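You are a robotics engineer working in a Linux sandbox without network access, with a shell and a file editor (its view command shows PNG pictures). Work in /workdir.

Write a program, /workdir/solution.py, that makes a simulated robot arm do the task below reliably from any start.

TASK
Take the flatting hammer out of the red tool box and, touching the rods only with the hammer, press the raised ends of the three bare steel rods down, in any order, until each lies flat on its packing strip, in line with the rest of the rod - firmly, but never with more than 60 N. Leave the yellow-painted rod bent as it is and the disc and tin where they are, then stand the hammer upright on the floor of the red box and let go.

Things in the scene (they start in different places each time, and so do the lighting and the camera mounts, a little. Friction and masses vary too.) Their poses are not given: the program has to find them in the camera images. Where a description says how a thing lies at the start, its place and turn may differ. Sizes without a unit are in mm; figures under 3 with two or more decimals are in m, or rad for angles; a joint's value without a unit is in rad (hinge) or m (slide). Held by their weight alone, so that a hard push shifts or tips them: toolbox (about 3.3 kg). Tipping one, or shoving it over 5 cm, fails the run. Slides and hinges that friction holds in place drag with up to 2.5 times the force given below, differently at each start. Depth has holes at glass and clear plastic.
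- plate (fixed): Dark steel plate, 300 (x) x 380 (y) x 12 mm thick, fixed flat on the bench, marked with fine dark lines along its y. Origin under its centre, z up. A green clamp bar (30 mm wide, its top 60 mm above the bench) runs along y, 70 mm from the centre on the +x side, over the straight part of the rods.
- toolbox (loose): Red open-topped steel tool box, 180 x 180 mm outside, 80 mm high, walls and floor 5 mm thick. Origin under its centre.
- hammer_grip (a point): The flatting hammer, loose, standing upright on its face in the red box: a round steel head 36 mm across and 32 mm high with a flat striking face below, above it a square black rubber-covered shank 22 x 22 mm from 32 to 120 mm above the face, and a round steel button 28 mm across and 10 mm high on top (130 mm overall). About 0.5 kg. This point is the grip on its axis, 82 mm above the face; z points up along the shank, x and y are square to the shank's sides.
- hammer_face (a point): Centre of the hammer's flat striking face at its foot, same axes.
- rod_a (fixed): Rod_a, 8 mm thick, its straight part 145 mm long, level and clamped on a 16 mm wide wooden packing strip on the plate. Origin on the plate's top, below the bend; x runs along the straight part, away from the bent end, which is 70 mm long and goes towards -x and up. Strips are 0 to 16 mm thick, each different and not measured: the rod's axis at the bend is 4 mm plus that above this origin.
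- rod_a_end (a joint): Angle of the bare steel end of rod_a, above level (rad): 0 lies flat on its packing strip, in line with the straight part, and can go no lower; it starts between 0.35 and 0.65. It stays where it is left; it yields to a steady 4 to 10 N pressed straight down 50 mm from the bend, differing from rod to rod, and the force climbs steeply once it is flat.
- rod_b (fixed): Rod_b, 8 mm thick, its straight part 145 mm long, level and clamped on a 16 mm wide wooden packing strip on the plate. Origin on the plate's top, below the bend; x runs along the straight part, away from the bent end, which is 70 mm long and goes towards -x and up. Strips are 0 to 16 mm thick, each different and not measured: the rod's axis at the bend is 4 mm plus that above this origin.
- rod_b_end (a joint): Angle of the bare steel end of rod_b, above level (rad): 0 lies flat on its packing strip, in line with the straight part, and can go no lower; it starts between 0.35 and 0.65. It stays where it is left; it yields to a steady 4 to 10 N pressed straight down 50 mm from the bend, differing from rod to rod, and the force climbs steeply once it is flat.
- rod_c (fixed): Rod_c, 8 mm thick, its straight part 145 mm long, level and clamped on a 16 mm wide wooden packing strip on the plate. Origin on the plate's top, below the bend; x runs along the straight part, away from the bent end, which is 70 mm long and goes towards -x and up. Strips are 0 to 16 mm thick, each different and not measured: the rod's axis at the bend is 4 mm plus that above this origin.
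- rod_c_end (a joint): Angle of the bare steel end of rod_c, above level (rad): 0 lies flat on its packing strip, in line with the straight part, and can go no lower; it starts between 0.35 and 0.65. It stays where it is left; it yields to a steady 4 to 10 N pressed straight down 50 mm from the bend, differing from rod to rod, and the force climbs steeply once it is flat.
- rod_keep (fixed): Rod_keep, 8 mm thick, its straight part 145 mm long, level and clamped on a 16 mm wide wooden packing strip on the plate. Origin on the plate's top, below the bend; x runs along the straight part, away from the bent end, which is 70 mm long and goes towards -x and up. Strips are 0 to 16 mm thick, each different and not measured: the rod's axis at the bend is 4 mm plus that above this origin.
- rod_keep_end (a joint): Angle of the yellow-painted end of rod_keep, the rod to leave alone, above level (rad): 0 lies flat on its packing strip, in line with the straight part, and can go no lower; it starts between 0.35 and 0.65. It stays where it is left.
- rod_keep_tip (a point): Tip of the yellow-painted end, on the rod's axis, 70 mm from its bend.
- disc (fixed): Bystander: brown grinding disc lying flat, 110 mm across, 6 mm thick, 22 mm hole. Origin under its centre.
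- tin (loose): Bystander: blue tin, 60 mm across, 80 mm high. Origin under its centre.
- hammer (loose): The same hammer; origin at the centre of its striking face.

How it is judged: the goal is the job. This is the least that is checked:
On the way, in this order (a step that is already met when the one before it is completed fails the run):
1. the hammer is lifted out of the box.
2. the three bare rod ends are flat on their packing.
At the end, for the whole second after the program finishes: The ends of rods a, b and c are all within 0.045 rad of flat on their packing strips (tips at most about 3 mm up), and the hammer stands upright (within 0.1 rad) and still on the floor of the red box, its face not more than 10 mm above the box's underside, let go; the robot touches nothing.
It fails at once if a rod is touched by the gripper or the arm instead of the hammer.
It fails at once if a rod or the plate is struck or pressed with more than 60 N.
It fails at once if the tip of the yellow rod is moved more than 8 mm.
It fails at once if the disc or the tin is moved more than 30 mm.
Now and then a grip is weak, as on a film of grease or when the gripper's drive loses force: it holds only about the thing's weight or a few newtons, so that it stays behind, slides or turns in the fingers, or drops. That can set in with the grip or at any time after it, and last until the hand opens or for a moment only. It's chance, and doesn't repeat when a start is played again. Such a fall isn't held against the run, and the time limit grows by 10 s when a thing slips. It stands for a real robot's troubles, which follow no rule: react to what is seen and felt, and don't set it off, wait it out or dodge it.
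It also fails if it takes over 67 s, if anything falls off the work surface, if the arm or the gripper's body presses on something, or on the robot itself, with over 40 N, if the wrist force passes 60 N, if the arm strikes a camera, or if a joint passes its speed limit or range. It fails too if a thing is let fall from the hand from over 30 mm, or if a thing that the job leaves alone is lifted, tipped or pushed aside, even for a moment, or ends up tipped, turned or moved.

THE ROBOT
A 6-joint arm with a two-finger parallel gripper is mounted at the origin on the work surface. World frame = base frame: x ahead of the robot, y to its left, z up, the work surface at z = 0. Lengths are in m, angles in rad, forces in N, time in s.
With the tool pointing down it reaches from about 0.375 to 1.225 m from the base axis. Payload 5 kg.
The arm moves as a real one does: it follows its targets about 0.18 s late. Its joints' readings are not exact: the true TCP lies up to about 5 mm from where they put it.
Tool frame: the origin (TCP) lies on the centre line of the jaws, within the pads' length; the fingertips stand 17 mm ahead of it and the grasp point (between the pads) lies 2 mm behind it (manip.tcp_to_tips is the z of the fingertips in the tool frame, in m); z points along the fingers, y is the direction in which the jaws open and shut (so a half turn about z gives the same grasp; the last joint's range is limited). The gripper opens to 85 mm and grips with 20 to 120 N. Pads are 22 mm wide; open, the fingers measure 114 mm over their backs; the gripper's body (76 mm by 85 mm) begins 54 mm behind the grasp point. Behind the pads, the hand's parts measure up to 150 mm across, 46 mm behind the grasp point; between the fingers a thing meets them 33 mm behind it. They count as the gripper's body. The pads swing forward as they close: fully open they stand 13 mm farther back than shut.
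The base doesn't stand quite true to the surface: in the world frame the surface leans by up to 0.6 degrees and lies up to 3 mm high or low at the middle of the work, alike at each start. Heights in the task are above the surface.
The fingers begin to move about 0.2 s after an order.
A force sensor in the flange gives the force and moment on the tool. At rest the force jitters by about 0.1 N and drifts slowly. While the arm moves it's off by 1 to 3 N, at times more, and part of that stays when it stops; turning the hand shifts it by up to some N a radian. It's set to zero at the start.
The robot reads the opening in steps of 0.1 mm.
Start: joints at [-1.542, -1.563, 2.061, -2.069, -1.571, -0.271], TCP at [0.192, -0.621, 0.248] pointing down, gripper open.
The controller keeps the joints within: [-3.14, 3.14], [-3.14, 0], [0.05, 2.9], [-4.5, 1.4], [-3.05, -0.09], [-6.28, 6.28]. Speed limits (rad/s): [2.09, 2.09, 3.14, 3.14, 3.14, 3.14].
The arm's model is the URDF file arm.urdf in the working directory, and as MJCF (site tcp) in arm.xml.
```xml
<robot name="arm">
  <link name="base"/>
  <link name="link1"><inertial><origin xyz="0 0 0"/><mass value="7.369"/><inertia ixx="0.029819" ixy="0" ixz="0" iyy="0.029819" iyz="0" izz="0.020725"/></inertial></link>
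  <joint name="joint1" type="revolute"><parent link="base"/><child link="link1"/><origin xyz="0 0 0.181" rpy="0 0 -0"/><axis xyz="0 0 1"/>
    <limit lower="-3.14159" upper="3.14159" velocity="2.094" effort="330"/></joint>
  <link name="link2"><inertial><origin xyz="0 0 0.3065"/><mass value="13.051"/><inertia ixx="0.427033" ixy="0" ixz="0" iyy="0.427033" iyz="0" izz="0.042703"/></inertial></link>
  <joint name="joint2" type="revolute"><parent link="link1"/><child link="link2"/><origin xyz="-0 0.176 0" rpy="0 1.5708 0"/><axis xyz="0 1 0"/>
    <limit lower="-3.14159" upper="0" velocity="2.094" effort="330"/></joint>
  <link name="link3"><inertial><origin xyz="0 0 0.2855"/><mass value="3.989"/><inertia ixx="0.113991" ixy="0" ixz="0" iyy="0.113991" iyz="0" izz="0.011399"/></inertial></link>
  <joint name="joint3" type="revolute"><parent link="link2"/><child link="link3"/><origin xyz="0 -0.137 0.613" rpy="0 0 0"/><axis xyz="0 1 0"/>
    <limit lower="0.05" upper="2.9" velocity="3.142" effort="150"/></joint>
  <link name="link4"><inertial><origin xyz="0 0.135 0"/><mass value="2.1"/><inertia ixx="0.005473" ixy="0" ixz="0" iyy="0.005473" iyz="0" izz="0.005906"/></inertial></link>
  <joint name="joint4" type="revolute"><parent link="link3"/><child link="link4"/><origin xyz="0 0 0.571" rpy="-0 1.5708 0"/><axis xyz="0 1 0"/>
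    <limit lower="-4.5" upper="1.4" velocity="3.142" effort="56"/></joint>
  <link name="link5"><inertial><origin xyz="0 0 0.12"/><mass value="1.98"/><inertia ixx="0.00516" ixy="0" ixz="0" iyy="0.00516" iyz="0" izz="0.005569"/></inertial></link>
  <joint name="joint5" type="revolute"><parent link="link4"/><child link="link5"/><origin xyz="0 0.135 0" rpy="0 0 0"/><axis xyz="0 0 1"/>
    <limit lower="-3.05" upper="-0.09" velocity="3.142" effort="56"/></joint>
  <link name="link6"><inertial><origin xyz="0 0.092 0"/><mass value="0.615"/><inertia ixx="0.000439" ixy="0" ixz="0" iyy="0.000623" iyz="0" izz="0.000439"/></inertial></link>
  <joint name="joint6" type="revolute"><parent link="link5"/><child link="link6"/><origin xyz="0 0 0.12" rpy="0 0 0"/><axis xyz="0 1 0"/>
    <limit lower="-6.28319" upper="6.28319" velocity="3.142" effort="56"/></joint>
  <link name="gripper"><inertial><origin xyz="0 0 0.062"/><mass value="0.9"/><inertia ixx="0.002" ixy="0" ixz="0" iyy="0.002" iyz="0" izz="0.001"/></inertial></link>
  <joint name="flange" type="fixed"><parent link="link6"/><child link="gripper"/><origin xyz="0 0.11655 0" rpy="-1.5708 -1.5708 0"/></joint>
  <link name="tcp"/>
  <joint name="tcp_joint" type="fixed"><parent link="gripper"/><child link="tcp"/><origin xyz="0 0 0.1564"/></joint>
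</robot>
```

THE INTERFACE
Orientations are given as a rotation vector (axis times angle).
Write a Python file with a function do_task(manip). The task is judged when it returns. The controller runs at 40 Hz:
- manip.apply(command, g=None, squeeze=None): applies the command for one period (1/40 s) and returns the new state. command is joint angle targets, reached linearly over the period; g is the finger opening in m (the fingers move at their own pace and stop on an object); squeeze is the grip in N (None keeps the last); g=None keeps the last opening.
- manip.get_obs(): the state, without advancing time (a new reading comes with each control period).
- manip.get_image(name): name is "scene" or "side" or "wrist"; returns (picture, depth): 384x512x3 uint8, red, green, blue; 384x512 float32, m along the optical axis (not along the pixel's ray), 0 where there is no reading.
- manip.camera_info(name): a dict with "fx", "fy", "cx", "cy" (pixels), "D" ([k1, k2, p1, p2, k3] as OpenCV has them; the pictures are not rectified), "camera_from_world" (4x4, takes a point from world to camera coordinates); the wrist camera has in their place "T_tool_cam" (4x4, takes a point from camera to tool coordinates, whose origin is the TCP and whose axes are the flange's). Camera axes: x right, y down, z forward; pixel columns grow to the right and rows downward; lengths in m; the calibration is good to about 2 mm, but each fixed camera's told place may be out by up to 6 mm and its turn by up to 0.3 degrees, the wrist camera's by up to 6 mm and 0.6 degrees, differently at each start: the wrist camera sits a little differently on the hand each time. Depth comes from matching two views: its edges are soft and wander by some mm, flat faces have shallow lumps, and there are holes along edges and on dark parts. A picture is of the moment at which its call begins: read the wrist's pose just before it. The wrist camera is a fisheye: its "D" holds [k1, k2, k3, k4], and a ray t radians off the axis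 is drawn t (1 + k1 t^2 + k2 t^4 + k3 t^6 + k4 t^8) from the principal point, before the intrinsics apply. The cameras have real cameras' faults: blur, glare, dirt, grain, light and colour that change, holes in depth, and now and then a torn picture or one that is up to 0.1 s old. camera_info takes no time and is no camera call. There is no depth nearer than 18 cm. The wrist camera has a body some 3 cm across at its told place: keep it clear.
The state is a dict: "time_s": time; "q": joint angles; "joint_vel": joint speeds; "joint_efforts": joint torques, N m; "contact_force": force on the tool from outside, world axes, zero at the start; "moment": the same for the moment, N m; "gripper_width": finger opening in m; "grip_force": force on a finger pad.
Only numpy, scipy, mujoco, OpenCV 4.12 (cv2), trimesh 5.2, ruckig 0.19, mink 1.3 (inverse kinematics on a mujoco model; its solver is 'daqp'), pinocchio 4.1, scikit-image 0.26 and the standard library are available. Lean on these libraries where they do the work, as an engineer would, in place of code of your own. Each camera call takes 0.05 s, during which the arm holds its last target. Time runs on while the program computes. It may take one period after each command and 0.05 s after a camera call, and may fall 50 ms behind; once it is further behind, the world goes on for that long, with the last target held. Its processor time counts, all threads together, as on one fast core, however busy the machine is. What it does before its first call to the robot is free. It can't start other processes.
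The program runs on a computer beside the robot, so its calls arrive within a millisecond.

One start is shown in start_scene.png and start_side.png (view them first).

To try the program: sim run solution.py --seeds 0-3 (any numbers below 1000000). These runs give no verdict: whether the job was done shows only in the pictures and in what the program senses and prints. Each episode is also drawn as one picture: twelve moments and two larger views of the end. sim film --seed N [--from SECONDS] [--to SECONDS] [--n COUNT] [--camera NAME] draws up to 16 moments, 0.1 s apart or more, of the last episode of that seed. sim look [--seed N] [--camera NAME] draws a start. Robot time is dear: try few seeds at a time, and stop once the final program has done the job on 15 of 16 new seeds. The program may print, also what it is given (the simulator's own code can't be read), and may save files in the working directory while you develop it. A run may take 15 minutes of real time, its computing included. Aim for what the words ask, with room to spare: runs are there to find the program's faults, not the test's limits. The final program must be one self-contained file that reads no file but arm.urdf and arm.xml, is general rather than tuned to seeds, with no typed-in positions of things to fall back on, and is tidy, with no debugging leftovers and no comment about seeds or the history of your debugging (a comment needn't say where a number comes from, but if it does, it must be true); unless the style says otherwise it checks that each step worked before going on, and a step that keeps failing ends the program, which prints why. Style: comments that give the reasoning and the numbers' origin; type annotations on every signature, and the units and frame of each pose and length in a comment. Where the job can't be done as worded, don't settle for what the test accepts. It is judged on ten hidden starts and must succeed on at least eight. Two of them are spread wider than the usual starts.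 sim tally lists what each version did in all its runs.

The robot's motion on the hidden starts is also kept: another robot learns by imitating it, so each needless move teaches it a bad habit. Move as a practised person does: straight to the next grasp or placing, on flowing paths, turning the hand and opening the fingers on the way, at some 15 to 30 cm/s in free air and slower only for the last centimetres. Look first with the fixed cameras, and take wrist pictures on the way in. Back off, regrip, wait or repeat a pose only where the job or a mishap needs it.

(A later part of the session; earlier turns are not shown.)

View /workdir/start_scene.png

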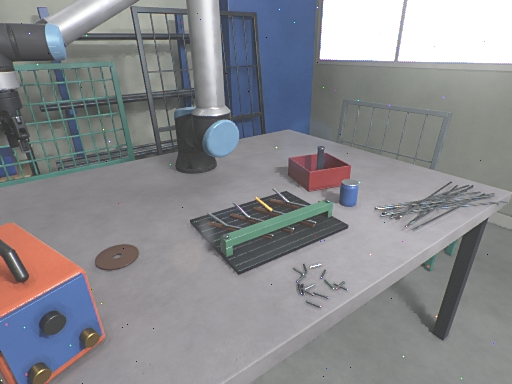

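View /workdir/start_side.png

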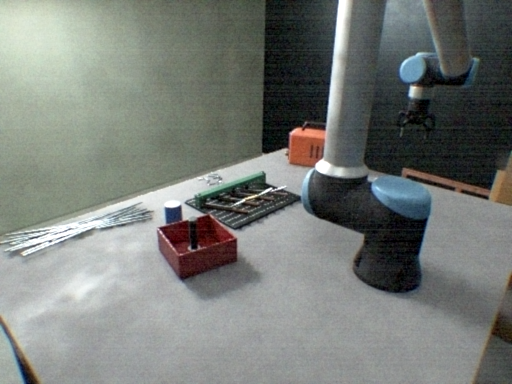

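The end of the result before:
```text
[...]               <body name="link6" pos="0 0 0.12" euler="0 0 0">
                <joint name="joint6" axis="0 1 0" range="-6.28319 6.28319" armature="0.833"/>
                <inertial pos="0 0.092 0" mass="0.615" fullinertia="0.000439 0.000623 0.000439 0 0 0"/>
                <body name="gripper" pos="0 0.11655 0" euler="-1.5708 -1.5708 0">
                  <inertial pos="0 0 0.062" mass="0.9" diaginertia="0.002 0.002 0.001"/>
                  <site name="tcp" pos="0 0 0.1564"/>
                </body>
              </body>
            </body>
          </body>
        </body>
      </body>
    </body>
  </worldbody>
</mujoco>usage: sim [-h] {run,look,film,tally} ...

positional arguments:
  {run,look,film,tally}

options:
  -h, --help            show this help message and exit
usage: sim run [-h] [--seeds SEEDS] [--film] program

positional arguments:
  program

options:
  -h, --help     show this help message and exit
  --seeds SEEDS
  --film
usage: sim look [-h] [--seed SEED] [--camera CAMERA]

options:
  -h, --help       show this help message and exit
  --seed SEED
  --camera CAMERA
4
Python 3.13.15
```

```bash
cd /workdir; for s in 1 2 3; do sim look --seed $s; done; sim look --seed 1 --camera wrist; ls pics; sim tally; sim film --help
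```

```text
picture: /workdir/pics/look_1.png
picture: /workdir/pics/look_2.png
picture: /workdir/pics/look_3.png
picture: /workdir/pics/look_4.png
look_1.png
look_2.png
look_3.png
look_4.png
no runs yet
usage: sim film [-h] [--seed SEED] [--from START] [--to STOP] [--n N]
                [--camera CAMERA]

options:
  -h, --help       show this help message and exit
  --seed SEED
  --from START
  --to STOP
  --n N
  --camera CAMERA
```

View /workdir/pics/look_1.png

View /workdir/pics/look_2.png

View /workdir/pics/look_3.png

View /workdir/pics/look_4.png

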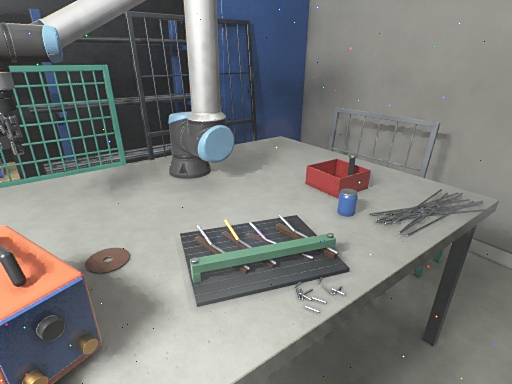

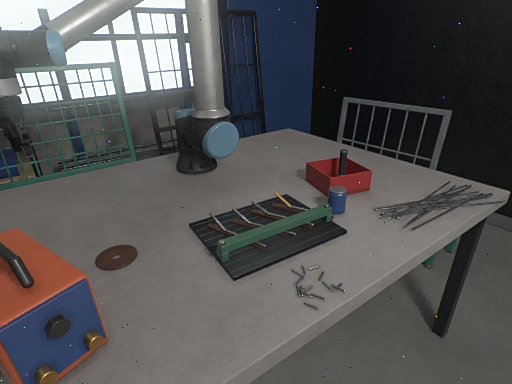

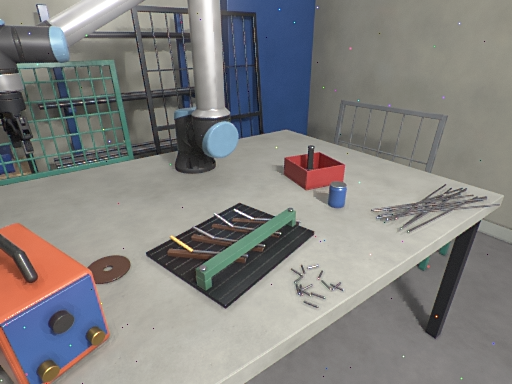

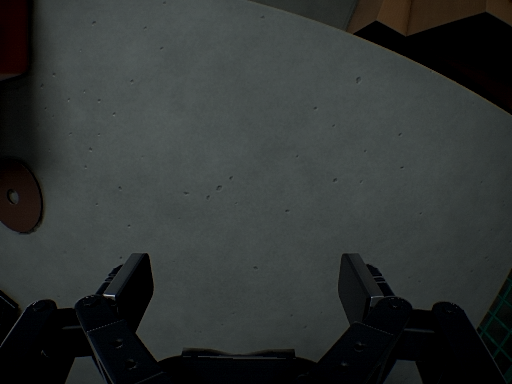

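```bash
cd /workdir; mkdir -p data; cat > cap0.py <<'E'
import pickle, time, numpy as np, os
def do_task(manip):
    d={'obs':manip.get_obs(),'tips':manip.tcp_to_tips}
    for n in ('scene','side','wrist'):
        d[n+'_info']=manip.camera_info(n)
        d[n]=[manip.get_image(n) for _ in range(2)]
    k=len([f for f in os.listdir('data') if f.startswith('fix')])
    pickle.dump(d,open('data/fix_%d.pkl'%time.time_ns(),'wb'))
    print(d['obs'],d['tips'],[d[n+'_info'] for n in ('scene','side','wrist')], dir(manip))
E
time sim run cap0.py --seeds 0-7 | cut -c1-600 | head -120; ls data
```

```text
seed 0: ran (1.6 s)
  peaks (forces smoothed over 0.04 s; joint_speed as a share of its limit): {'wrist_N': 0.04, 'joint_speed': 0.0}
  printed:
    {'time_s': 0.0, 'q': array([-1.54200181, -1.56330085,  2.06120346, -2.06879946, -1.57080037,
           -0.2710048 ]), 'joint_vel': array([ 9.87330758e-04, -2.43931877e-04, -2.19523688e-03,  1.93454398e-05,
           -2.11840410e-03, -2.14814926e-04]), 'joint_efforts': array([-2.99458411e-02, -4.17832140e+01, -4.15713517e+01, -4.19224179e+00,
           -1.14752703e-02,  2.52198669e-02]), 'contact_force': array([0., 0., 0.]), 'moment': array([-3.06280665e-05, -4.30946680e-04,  2.60684128e-04]), 'grip_force': 0.0, 'gripper_width': 0.085408} 0.017 [{'fx': 314.88800000000003, 'fy': 314.472, 'cx': 253.708, 'cy': 192.716, 'D': array([-0.04968,  0.05976, -0.0006 ,  0.00123, -0.02101]), 'camera_from_world': array([[ 0.58467015,  0.81124439,  0.0065846 , -0.28011676],
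           [ 0.35166061, -0.2461136 , -0.90319594, -0.1122331 ],
           [-0.73109208,  0.53038725, -0.42917797,  1.45513906],
           [ 0.        ,  0.        ,  0.        ,  1.        ]])}, {'fx': 348.8213333333333, 'fy': 348.8213333333333, 'cx': 255.5, 'cy': 191.5, 'D': array([-0.05,  0.06,  0.  ,  0.  ,  0.  ]), 'camera_from_world': array([[-0.74356019, -0.66852503,  0.01387561,  0.36148542],
           [-0.2814099 ,  0.29403661, -0.91342812,  0.22333402],
           [ 0.60656963, -0.68309352, -0.40676348,  0.9879412 ],
           [ 0.        ,  0.        ,  0.        ,  1.        ]])}, {'fx': 335.44000000000005, 'fy': 335.20000000000005, 'cx': 255.5, 'cy': 191.5, 'D': array([-0.012,  0.   ,  0.   ,  0.   ]), 'T_tool_cam': array([[-3.89087809e-04, -9.56905035e-01, -2.90400761e-01,
             7.41005389e-02],
           [ 9.99999542e-01, -1.18386965e-04, -9.49730805e-04,
             8.38436288e-04],
           [ 8.74422525e-04, -2.90400997e-01,  9.56904643e-01,
            -1.26452089e-01],
           [ 0.00000000e+00,  0.00000000e+00,  0.00000000e+00,
             1.00000000e+00]])}] ['Unreachable', '__class__', '__delattr__', '__dict__', '__dir__', '__doc__', '__eq__', '__format__', '__ge__', '__getattribute__', '__getstate__', '__gt__', '__hash__', '__init__', '__init_subclass__', '__le__', '__lt__', '__module__', '__ne__', '__new__', '__reduce__', '__reduce_ex__', '__repr__', '__setattr__', '__sizeof__', '__str__', '__subclasshook__', '__weakref__', 'apply', 'camera_info', 'get_image', 'get_obs', 'tcp_to_tips']
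seed 1: ran (1.6 s)
  peaks (forces smoothed over 0.04 s; joint_speed as a share of its limit): {'wrist_N': 0.04, 'joint_speed': 0.0}
  printed:
    {'time_s': 0.0, 'q': array([-1.54199953, -1.56329876,  2.06120028, -2.06880174, -1.57079972,
           -0.27099877]), 'joint_vel': array([-0.00015139,  0.00055879, -0.00195237,  0.00063615,  0.00105031,
            0.00122199]), 'joint_efforts': array([-1.62449439e-02, -4.18660632e+01, -4.15400815e+01, -4.18285902e+00,
            5.83414528e-02,  5.87833180e-02]), 'contact_force': array([0., 0., 0.]), 'moment': array([0.00499492, 0.00332975, 0.00188214]), 'grip_force': 0.0, 'gripper_width': 0.085408} 0.017 [{'fx': 314.88800000000003, 'fy': 314.472, 'cx': 253.708, 'cy': 192.716, 'D': array([-0.04968,  0.05976, -0.0006 ,  0.00123, -0.02101]), 'camera_from_world': array([[ 0.60123106,  0.79898723,  0.01185799, -0.29510741],
           [ 0.32362853, -0.22990597, -0.91782777, -0.10084108],
           [-0.73060645,  0.55566415, -0.39680168,  1.4504471 ],
           [ 0.        ,  0.        ,  0.        ,  1.        ]])}, {'fx': 348.8213333333333, 'fy': 348.8213333333333, 'cx': 255.5, 'cy': 191.5, 'D': array([-0.05,  0.06,  0.  ,  0.  ,  0.  ]), 'camera_from_world': array([[-0.75647595, -0.65364144, -0.02229347,  0.37643517],
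           [-0.25528054,  0.32648232, -0.91007755,  0.20915393],
           [ 0.60214282, -0.68276069, -0.41383796,  1.00668788],
           [ 0.        ,  0.        ,  0.        ,  1.        ]])}, {'fx': 335.44000000000005, 'fy': 335.20000000000005, 'cx': 255.5, 'cy': 191.5, 'D': array([-0.012,  0.   ,  0.   ,  0.   ]), 'T_tool_cam': array([[-3.89087809e-04, -9.56905035e-01, -2.90400761e-01,
             7.41001006e-02],
           [ 9.99999542e-01, -1.18386965e-04, -9.49730805e-04,
             8.43603237e-04],
           [ 8.74422525e-04, -2.90400997e-01,  9.56904643e-01,
            -1.26454271e-01],
           [ 0.00000000e+00,  0.00000000e+00,  0.00000000e+00,
             1.00000000e+00]])}] ['Unreachable', '__class__', '__delattr__', '__dict__', '__dir__', '__doc__', '__eq__', '__format__', '__ge__', '__getattribute__', '__getstate__', '__gt__', '__hash__', '__init__', '__init_subclass__', '__le__', '__lt__', '__module__', '__ne__', '__new__', '__reduce__', '__reduce_ex__', '__repr__', '__setattr__', '__sizeof__', '__str__', '__subclasshook__', '__weakref__', 'apply', 'camera_info', 'get_image', 'get_obs', 'tcp_to_tips']
seed 2: ran (1.6 s)
  peaks (forces smoothed over 0.04 s; joint_speed as a share of its limit): {'wrist_N': 0.04, 'joint_speed': 0.0}
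  printed:
    {'time_s': 0.0, 'q': array([-1.54199646, -1.56329869,  2.06120174, -2.06879968, -1.5708022 ,
           -0.27099694]), 'joint_vel': array([-0.00035674, -0.00046932,  0.00050095,  0.00129881,  0.00025241,
           -0.00142563]), 'joint_efforts': array([-2.97188714e-02, -4.19217554e+01, -4.15738207e+01, -4.19350131e+00,
           -5.74238071e-03, -4.55633170e-02]), 'contact_force': array([0., 0., 0.]), 'moment': array([-7.66776441e-05,  7.25652323e-04,  5.47209665e-04]), 'grip_force': 0.0, 'gripper_width': 0.085408} 0.017 [{'fx': 314.88800000000003, 'fy': 314.472, 'cx': 253.708, 'cy': 192.716, 'D': array([-0.04968,  0.05976, -0.0006 ,  0.00123, -0.02101]), 'camera_from_world': array([[ 0.5762194 ,  0.81707903, -0.01879015, -0.26921712],
           [ 0.33759659, -0.2588912 , -0.90498834, -0.11856817],
           [-0.7443116 ,  0.51512834, -0.42502123,  1.46604739],
           [ 0.        ,  0.        ,  0.        ,  1.        ]])}, {'fx': 348.8213333333333, 'fy': 348.8213333333333, 'cx': 255.5, 'cy': 191.5, 'D': array([-0.05,  0.06,  0.  ,  0.  ,  0.  ]), 'camera_from_world': array([[-0.74753565, -0.66421902,  0.00188177,  0.37285314],
           [-0.27909582,  0.311531  , -0.90832481,  0.23221038],
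           [ 0.60274039, -0.67953037, -0.41826128,  1.02068406],
           [ 0.        ,  0.        ,  0.        ,  1.        ]])}, {'fx': 335.44000000000005, 'fy': 335.20000000000005, 'cx': 255.5, 'cy': 191.5, 'D': array([-0.012,  0.   ,  0.   ,  0.   ]), 'T_tool_cam': array([[-3.89087809e-04, -9.56905035e-01, -2.90400761e-01,
             7.41000820e-02],
           [ 9.99999542e-01, -1.18386965e-04, -9.49730805e-04,
             8.48834609e-04],
           [ 8.74422525e-04, -2.90400997e-01,  9.56904643e-01,
            -1.26456376e-01],
           [ 0.00000000e+00,  0.00000000e+00,  0.00000000e+00,
             1.00000000e+00]])}] ['Unreachable', '__class__', '__delattr__', '__dict__', '__dir__', '__doc__', '__eq__', '__format__', '__ge__', '__getattribute__', '__getstate__', '__gt__', '__hash__', '__init__', '__init_subclass__', '__le__', '__lt__', '__module__', '__ne__', '__new__', '__reduce__', '__reduce_ex__', '__repr__', '__setattr__', '__sizeof__', '__str__', '__subclasshook__', '__weakref__', 'apply', 'camera_info', 'get_image', 'get_obs', 'tcp_to_tips']
seed 3: ran (1.6 s)
  peaks (forces smoothed over 0.04 s; joint_speed as a share of its limit): {'wrist_N': 0.04, 'joint_speed': 0.0}
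  printed:
    {'time_s': 0.0, 'q': array([-1.54199867, -1.5632991 ,  2.06119947, -2.06879994, -1.57079665,
           -0.27099997]), 'joint_vel': array([-0.00062792,  0.00109126, -0.00036599,  0.0016266 , -0.00107067,
           -0.00103893]), 'joint_efforts': array([-8.25987594e-02, -4.20153238e+01, -4.15880544e+01, -4.12261913e+00,
            2.40717707e-02, -9.11276752e-03]), 'contact_force': array([0., 0., 0.]), 'moment': array([-0.00393222,  0.00061589,  0.00299763]), 'grip_force': 0.0, 'gripper_width': 0.085408} 0.017 [{'fx': 314.88800000000003, 'fy': 314.472, 'cx': 253.708, 'cy': 192.716, 'D': array([-0.04968,  0.05976, -0.0006 ,  0.00123, -0.02101]), 'camera_from_world': array([[ 0.58114524,  0.81379509, -0.00278531, -0.27256255],
           [ 0.3456539 , -0.2499331 , -0.90446494, -0.12664967],
           [-0.73674527,  0.52466274, -0.42653888,  1.47052773],
           [ 0.        ,  0.        ,  0.        ,  1.        ]])}, {'fx': 348.8213333333333, 'fy': 348.8213333333333, 'cx': 255.5, 'cy': 191.5, 'D': array([-0.05,  0.06,  0.  ,  0.  ,  0.  ]), 'camera_from_world': array([[-0.75301687, -0.65792534,  0.00999155,  0.35255187],
           [-0.25991272,  0.28346008, -0.92309033,  0.23263815],
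           [ 0.60449232, -0.69769953, -0.38445339,  1.01575316],
           [ 0.        ,  0.        ,  0.        ,  1.        ]])}, {'fx': 335.44000000000005, 'fy': 335.20000000000005, 'cx': 255.5, 'cy': 191.5, 'D': array([-0.012,  0.   ,  0.   ,  0.   ]), 'T_tool_cam': array([[-3.89087809e-04, -9.56905035e-01, -2.90400761e-01,
             7.40989764e-02],
           [ 9.99999542e-01, -1.18386965e-04, -9.49730805e-04,
             8.41350793e-04],
           [ 8.74422525e-04, -2.90400997e-01,  9.56904643e-01,
            -1.26453533e-01],
           [ 0.00000000e+00,  0.00000000e+00,  0.00000000e+00,
             1.00000000e+00]])}] ['Unreachable', '__class__', '__delattr__', '__dict__', '__dir__', '__doc__', '__eq__', '__format__', '__ge__', '__getattribute__', '__getstate__', '__gt__', '__hash__', '__init__', '__init_subclass__', '__le__', '__lt__', '__module__', '__ne__', '__new__', '__reduce__', '__reduce_ex__', '__repr__', '__setattr__', '__sizeof__', '__str__', '__subclasshook__', '__weakref__', 'apply', 'camera_info', 'get_image', 'get_obs', 'tcp_to_tips']
seed 4: ran (1.6 s)
  peaks (forces smoothed over 0.04 s; joint_speed as a share of its limit): {'wrist_N': 0.04, 'joint_speed': 0.0}
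  printed:
    {'time_s': 0.0, 'q': array([-1.54199899, -1.56329867,  2.0612011 , -2.06879811, -1.57079925,
           -0.27100013]), 'joint_vel': array([-1.60797528e-05,  6.58444487e-04, -1.01457977e-03, -3.03469767e-05,
           -1.50539468e-03,  1.76886599e-04]), 'joint_efforts': array([-4.07373023e-02, -4.19707766e+01, -4.15883374e+01, -4.16844636e+00,
           -6.22454013e-02, -3.46260691e-02]), 'contact_force': array([0., 0., 0.]), 'moment': array([ 0.00069755, -0.00130464,  0.00610508]), 'grip_force': 0.0, 'gripper_width': 0.085408} 0.017 [{'fx': 314.88800000000003, 'fy': 314.472, 'cx': 253.708, 'cy': 192.716, 'D': array([-0.04968,  0.05976, -0.0006 ,  0.00123, -0.02101]), 'camera_from_world': array([[ 0.57527519,  0.81792607, -0.00744362, -0.27935099],
           [ 0.32708779, -0.23837386, -0.91443506, -0.08437344],
           [-0.74971464,  0.52361709, -0.40466419,  1.46035437],
           [ 0.        ,  0.        ,  0.        ,  1.        ]])}, {'fx': 348.8213333333333, 'fy': 348.8213333333333, 'cx': 255.5, 'cy': 191.5, 'D': array([-0.05,  0.06,  0.  ,  0.  ,  0.  ]), 'camera_from_world': array([[-0.76073007, -0.64906468,  0.00219194,  0.35048946],
           [-0.27895707,  0.32389599, -0.90403227,  0.2274821 ],
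           [ 0.58606545, -0.68833599, -0.4274586 ,  0.99378696],
           [ 0.        ,  0.        ,  0.        ,  1.        ]])}, {'fx': 335.44000000000005, 'fy': 335.20000000000005, 'cx': 255.5, 'cy': 191.5, 'D': array([-0.012,  0.   ,  0.   ,  0.   ]), 'T_tool_cam': array([[-3.89087809e-04, -9.56905035e-01, -2.90400761e-01,
             7.41006655e-02],
           [ 9.99999542e-01, -1.18386965e-04, -9.49730805e-04,
             8.44151548e-04],
           [ 8.74422525e-04, -2.90400997e-01,  9.56904643e-01,
            -1.26454404e-01],
           [ 0.00000000e+00,  0.00000000e+00,  0.00000000e+00,
             1.00000000e+00]])}] ['Unreachable', '__class__', '__delattr__', '__dict__', '__dir__', '__doc__', '__eq__', '__format__', '__ge__', '__getattribute__', '__getstate__', '__gt__', '__hash__', '__init__', '__init_subclass__', '__le__', '__lt__', '__module__', '__ne__', '__new__', '__reduce__', '__reduce_ex__', '__repr__', '__setattr__', '__sizeof__', '__str__', '__subclasshook__', '__weakref__', 'apply', 'camera_info', 'get_image', 'get_obs', 'tcp_to_tips']
seed 5: ran (1.6 s)
  peaks (forces smoothed over 0.04 s; joint_speed as a share of its limit): {'wrist_N': 0.04, 'joint_speed': 0.0}
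  printed:
    {'time_s': 0.0, 'q': array([-1.5419985 , -1.56330109,  2.06120051, -2.06880342, -1.57079881,
           -0.27100299]), 'joint_vel': array([ 0.00061134,  0.00200639, -0.00134901, -0.00076504, -0.00023786,
           -0.00024071]), 'joint_efforts': array([-3.44878508e-02, -4.20865731e+01, -4.16516198e+01, -4.13932598e+00,
           -7.92026953e-02,  2.93620768e-02]), 'contact_force': array([0., 0., 0.]), 'moment': array([-0.00587548, -0.00206647, -0.00050126]), 'grip_force': 0.0, 'gripper_width': 0.085408} 0.017 [{'fx': 314.88800000000003, 'fy': 314.472, 'cx': 253.708, 'cy': 192.716, 'D': array([-0.04968,  0.05976, -0.0006 ,  0.00123, -0.02101]), 'camera_from_world': array([[ 0.58868543,  0.80807349,  0.02160327, -0.28850358],
           [ 0.34497081, -0.2269644 , -0.91075919, -0.10669715],
           [-0.73105718,  0.54360317, -0.4123724 ,  1.45916177],
           [ 0.        ,  0.        ,  0.        ,  1.        ]])}, {'fx': 348.8213333333333, 'fy': 348.8213333333333, 'cx': 255.5, 'cy': 191.5, 'D': array([-0.05,  0.06,  0.  ,  0.  ,  0.  ]), 'camera_from_world': array([[-0.75435705, -0.65586164, -0.02812372,  0.36767969],
           [-0.24198898,  0.3176436 , -0.9168118 ,  0.22648289],
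           [ 0.61023501, -0.68479782, -0.39832798,  1.01131579],
           [ 0.        ,  0.        ,  0.        ,  1.        ]])}, {'fx': 335.44000000000005, 'fy': 335.20000000000005, 'cx': 255.5, 'cy': 191.5, 'D': array([-0.012,  0.   ,  0.   ,  0.   ]), 'T_tool_cam': array([[-3.89087809e-04, -9.56905035e-01, -2.90400761e-01,
             7.41000059e-02],
           [ 9.99999542e-01, -1.18386965e-04, -9.49730805e-04,
             8.45447645e-04],
           [ 8.74422525e-04, -2.90400997e-01,  9.56904643e-01,
            -1.26455032e-01],
           [ 0.00000000e+00,  0.00000000e+00,  0.00000000e+00,
             1.00000000e+00]])}] ['Unreachable', '__class__', '__delattr__', '__dict__', '__dir__', '__doc__', '__eq__', '__format__', '__ge__', '__getattribute__', '__getstate__', '__gt__', '__hash__', '__init__', '__init_subclass__', '__le__', '__lt__', '__module__', '__ne__', '__new__', '__reduce__', '__reduce_ex__', '__repr__', '__setattr__', '__sizeof__', '__str__', '__subclasshook__', '__weakref__', 'apply', 'camera_info', 'get_image', 'get_obs', 'tcp_to_tips']
fix_1799213681514535497.pkl
fix_1799213681559350369.pkl
fix_1799213681740925899.pkl
fix_1799213681987149735.pkl
fix_1799213685673171512.pkl
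fix_1799213685700800441.pkl
fix_1799213685751042597.pkl
fix_1799213686136384903.pkl

real	0m8.211s
user	0m0.025s
sys	0m0.004s
```

```bash
cd /workdir; cat > viz.py <<'E'
import pickle,glob,numpy as np,cv2
def rays(info,fish=False):
    K=np.array([[info['fx'],0,info['cx']],[0,info['fy'],info['cy']],[0,0,1]])
    uv=np.stack(np.meshgrid(np.arange(512.),np.arange(384.)),-1).reshape(-1,1,2)
    n=(cv2.fisheye.undistortPoints(uv,K,np.array(info['D'])) if fish else cv2.undistortPoints(uv,K,np.array(info['D']))).reshape(384,512,2)
    return np.dstack([n,np.ones((384,512))])
def cloud(info,dep,T=None):
    r=rays(info,T is not None)
    if T is None: T=np.linalg.inv(info['camera_from_world'])
    return (r*dep[...,None])@T[:3,:3].T+T[:3,3]
def top(P,img,ok,x0=.3,x1=1.1,y0=-.4,y1=.6,res=.002):
    H,W=int((x1-x0)/res),int((y1-y0)/res)
    o=np.zeros((H,W,3),np.uint8);z=np.zeros((H,W,3),np.uint8)
    p=P[ok];c=img[ok];i=np.argsort(p[:,2]);p=p[i];c=c[i]
    k=p[:,2]<.2;p=p[k];c=c[k]
    a=((x1-p[:,0])/res).astype(int);b=((y1-p[:,1])/res).astype(int)
    k=(a>=0)&(a<H-1)&(b>=0)&(b<W-1)
    cm=cv2.applyColorMap(np.clip((p[:,2]+.01)/.14*255,0,255).astype(np.uint8)[:,None],cv2.COLORMAP_TURBO)[:,0]
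    o[a[k],b[k]]=c[k][:,::-1];z[a[k],b[k]]=cm[k]
    return o,z
if __name__=='__main__':
    D=[pickle.load(open(f,'rb')) for f in sorted(glob.glob('data/fix*'))]
    for d in D: print(d['scene_info']['camera_from_world'][0,0],np.linalg.inv(d['scene_info']['camera_from_world'])[:3,3],np.linalg.inv(d['side_info']['camera_from_world'])[:3,3])
    d=D[0];rows=[]
    for n in('scene','side'):
        im,dep=d[n][0];P=cloud(d[n+'_info'],dep)
        rows.append(np.hstack(top(P,im,dep>0)))
    cv2.imwrite('v.png',np.vstack(rows))
    rows=[]
    for d in D:
        r=[]
        for n,(a,b) in(('scene',(130,130)),('side',(140,110))):
            im,dep=d[n][0];P=cloud(d[n+'_info'],dep)
            z=cv2.applyColorMap(np.clip((P[...,2]+.01)/.14*255,0,255).astype(np.uint8),cv2.COLORMAP_TURBO);z[dep==0]=0
            r+=[im[a:a+180,b:b+260,::-1],z[a:a+180,b:b+260]]
        rows.append(np.hstack(r))
    cv2.imwrite('v2.png',cv2.resize(np.vstack(rows[:4]),None,fx=1.8,fy=1.8));cv2.imwrite('v3.png',cv2.resize(np.vstack(rows[4:]),None,fx=1.8,fy=1.8))
E
python viz.py
```

View /workdir/v.png

View /workdir/v2.png

View /workdir/v3.png

```text
0.6012310619272981 [ 1.2697688  -0.59335836  0.48648448] [-0.2680128   0.86509548  0.61534401]
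0.5811452387243284 [ 1.28557973 -0.58137498  0.51192789] [-0.28807186  0.87469969  0.60173323]
0.5762193957102678 [ 1.28635241 -0.56592715  0.51073981] [-0.27167754  0.86890124  0.63713344]
0.5846701470590346 [ 1.26708451 -0.57216615  0.5249896 ] [-0.26762055  0.85084991  0.60084214]
0.5886854341691052 [ 1.27337594 -0.58428932  0.51077526] [-0.28497217  0.86175302  0.62081808]
0.5932962842168082 [ 1.26872577 -0.57792161  0.51749274] [-0.26743088  0.85133555  0.61410618]
0.5752751867195888 [ 1.28315026 -0.55629046  0.51171971] [-0.25233859  0.83786912  0.62968569]
0.605502793391094 [ 1.26122255 -0.58912213  0.48587199] [-0.28600336  0.84647266  0.62130521]
```

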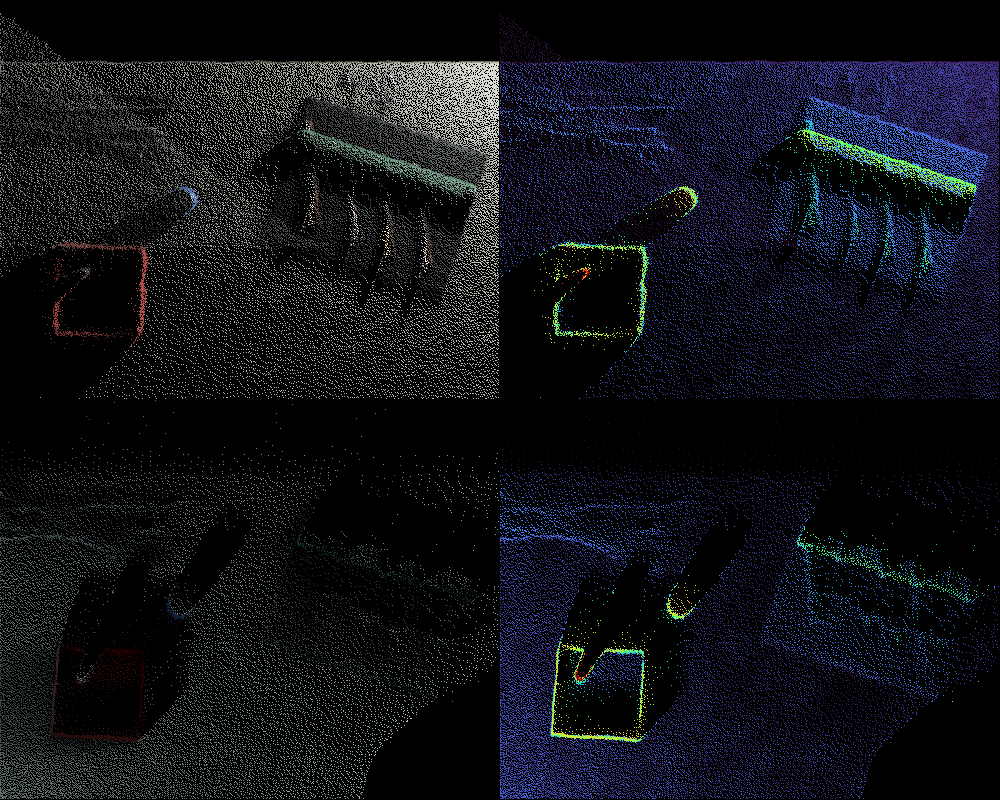

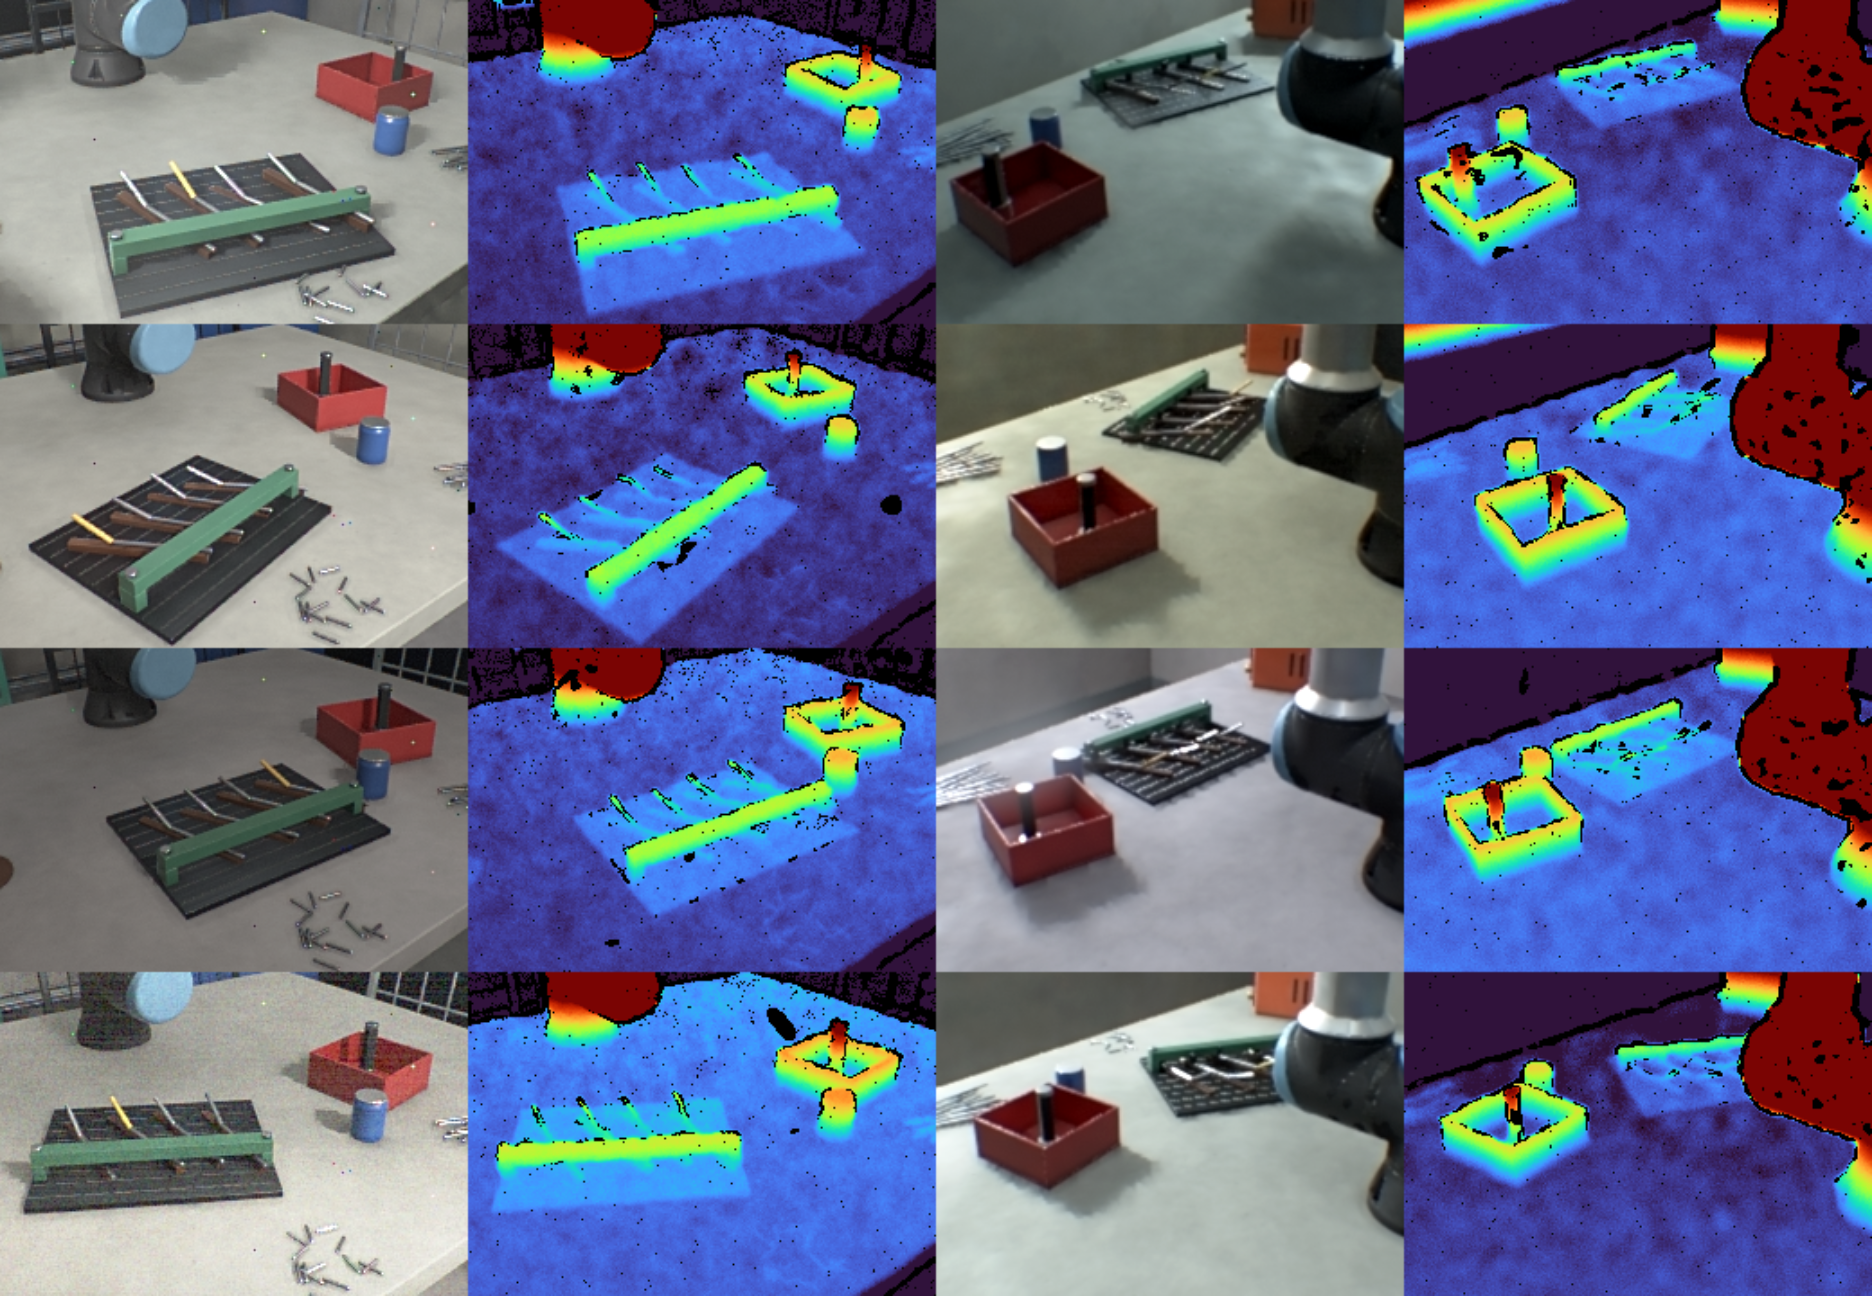

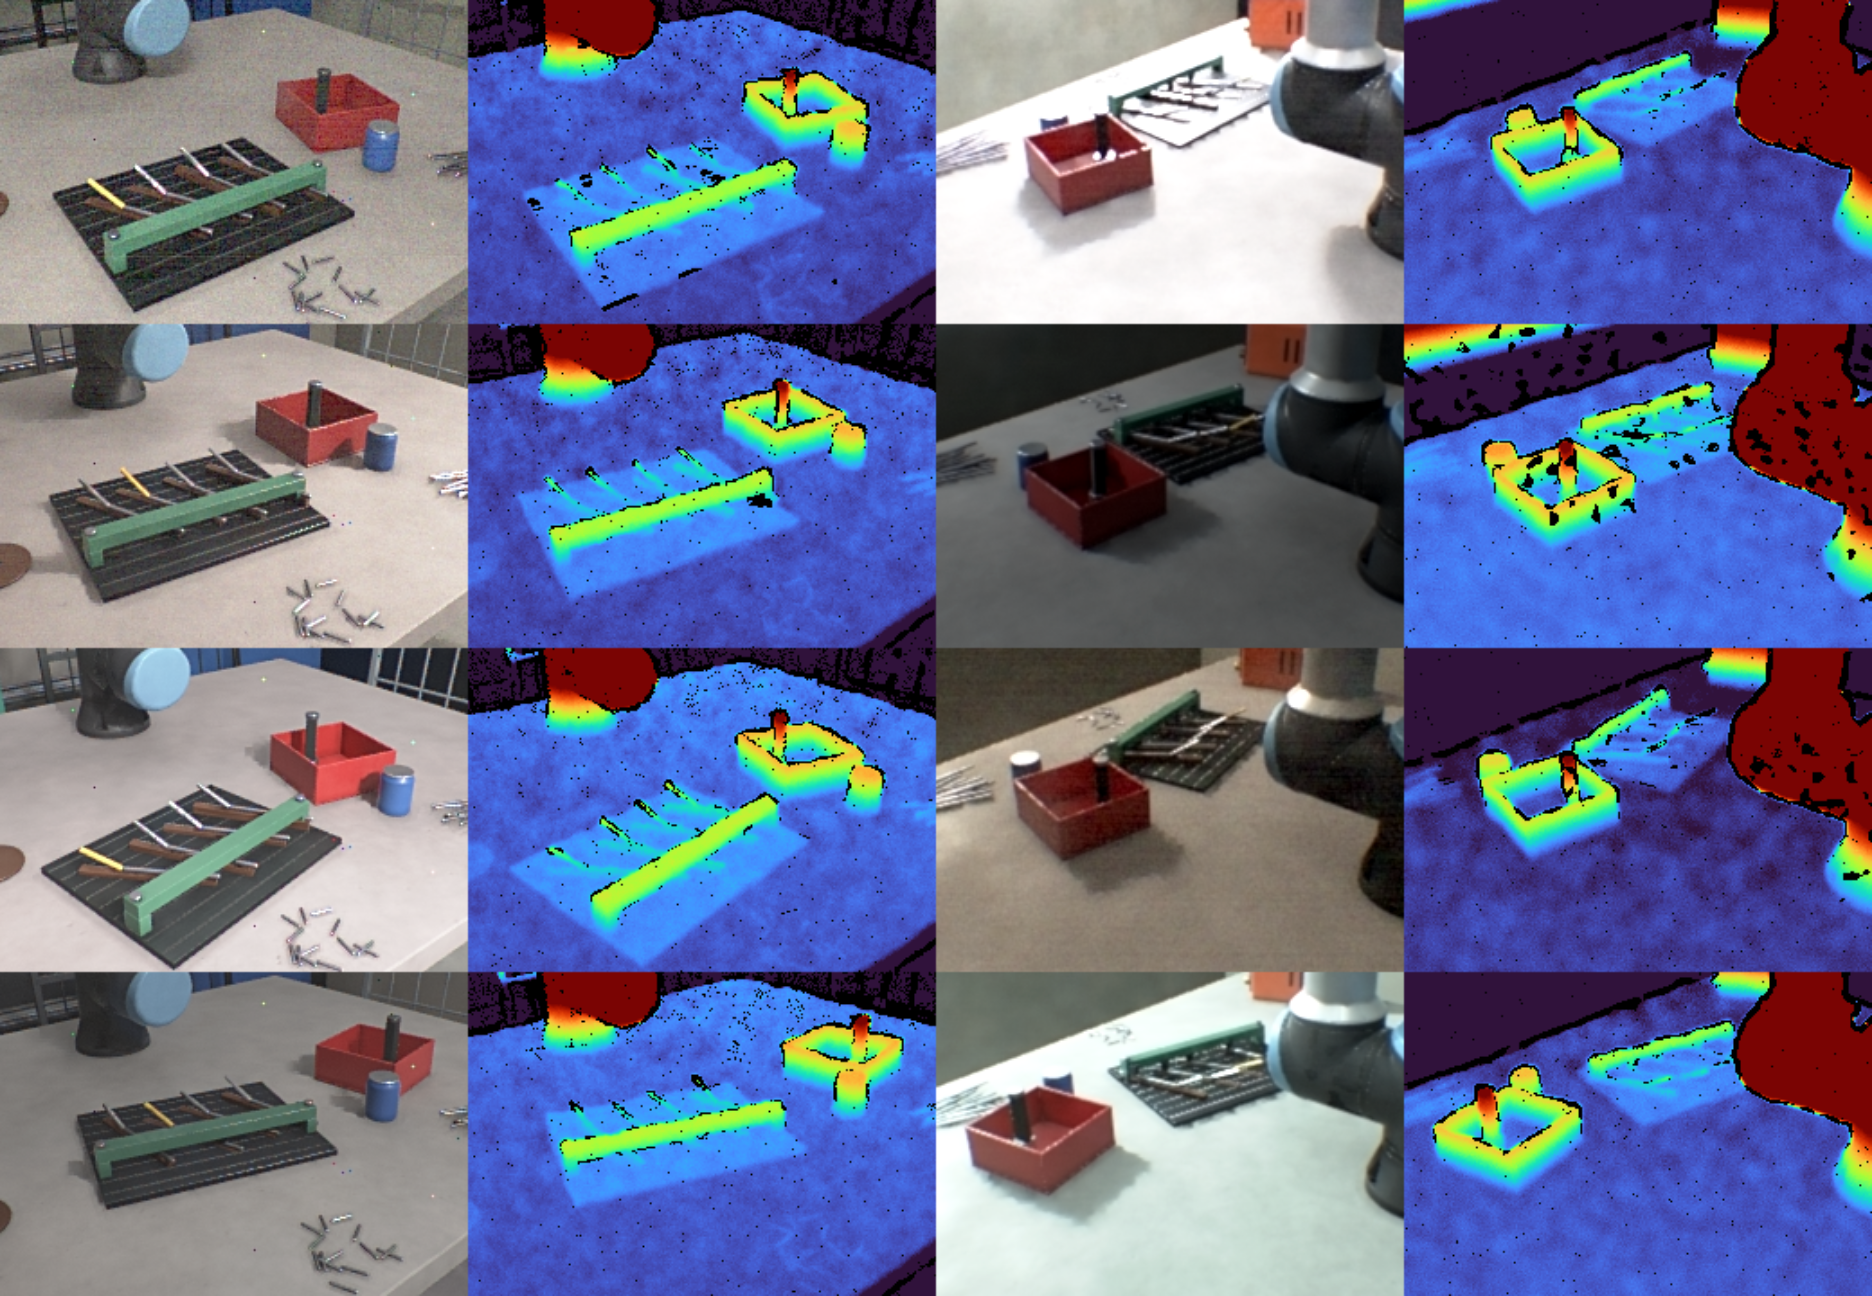

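```bash
cd /workdir; cat > t1.py <<'E'
from viz import *
D=[pickle.load(open(f,'rb')) for f in sorted(glob.glob('data/fix*'))]
r=[(255*(d['wrist'][0][0][200:,:,::-1]/255.)**.6).astype(np.uint8) for d in D]
cv2.imwrite('v.png',cv2.resize(np.vstack([np.hstack(r[i:i+2]) for i in range(0,8,2)]),None,fx=1.8,fy=1.8,interpolation=cv2.INTER_CUBIC))
import mujoco
m=mujoco.MjModel.from_xml_path('arm.xml');md=mujoco.MjData(m)
np.set_printoptions(precision=4,suppress=True)
for d in D:
    md.qpos[:]=d['obs']['q'];mujoco.mj_kinematics(m,md)
    T=np.eye(4);T[:3,:3]=md.site_xmat[0].reshape(3,3);T[:3,3]=md.site_xpos[0]
    out=[]
    for n in('scene','side','wrist'):
        im,dep=d[n][0];P=cloud(d[n+'_info'],dep,T@d['wrist_info']['T_tool_cam'] if n=='wrist' else None)
        p=P[(dep>0)&(abs(P[...,2])<.03)&(P[...,0]>0)&(P[...,0]<1)&(abs(P[...,1])<.7)];k=np.ones(len(p),bool)
        A=np.c_[p[:,:2]-([.6,0] if n!='wrist' else [.2,-.6]),np.ones(len(p))]
        for t in(.01,.005,.004,.004): c=np.linalg.lstsq(A[k],p[k,2],rcond=None)[0];k=abs(A@c-p[:,2])<t
        out.append((c*1000).round(1));out.append(round(np.std((A@c-p[:,2])[k])*1000,1))
    print(*out)
print(T)
E
python t1.py
```

View /workdir/v.png

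```text
[-2.   9.  -0.2] 1.6 [-4.5  4.9 -1.8] 1.7 [2.1 9.7 1.3] 0.8
[-1.6  4.4 -2.8] 1.7 [-1.8  0.5  6.2] 1.7 [ 4.  10.3  3.3] 0.8
[-2.2 11.4  2.8] 1.6 [2.8 7.3 5.6] 1.7 [-3.9  4.7 -0.9] 0.8
[-6.8  9.8  9.9] 1.7 [-6.5  7.2 -6.2] 1.6 [ 8.1 10.9  3.7] 0.8
[-5.1  3.9  2.3] 1.7 [-1.1  8.3 -0.5] 1.7 [-0.2  6.  -1.1] 0.9
[-0.8  6.1  3.1] 1.6 [1.5 4.5 8. ] 1.6 [ 2.8 10.3  5.2] 0.8
[-5.7  7.2  6.3] 1.7 [-3.9  8.  -5.9] 1.7 [ 1.6  9.9 -3.5] 0.8
[-5.9  7.8  6. ] 1.6 [-1.9  5.4  0.8] 1.6 [-3.1 11.5  2.2] 0.8
[[ 0.2953 -0.9554 -0.      0.192 ]
 [-0.9554 -0.2953 -0.0001 -0.621 ]
 [ 0.0001  0.     -1.      0.2483]
 [ 0.      0.      0.      1.    ]]
```

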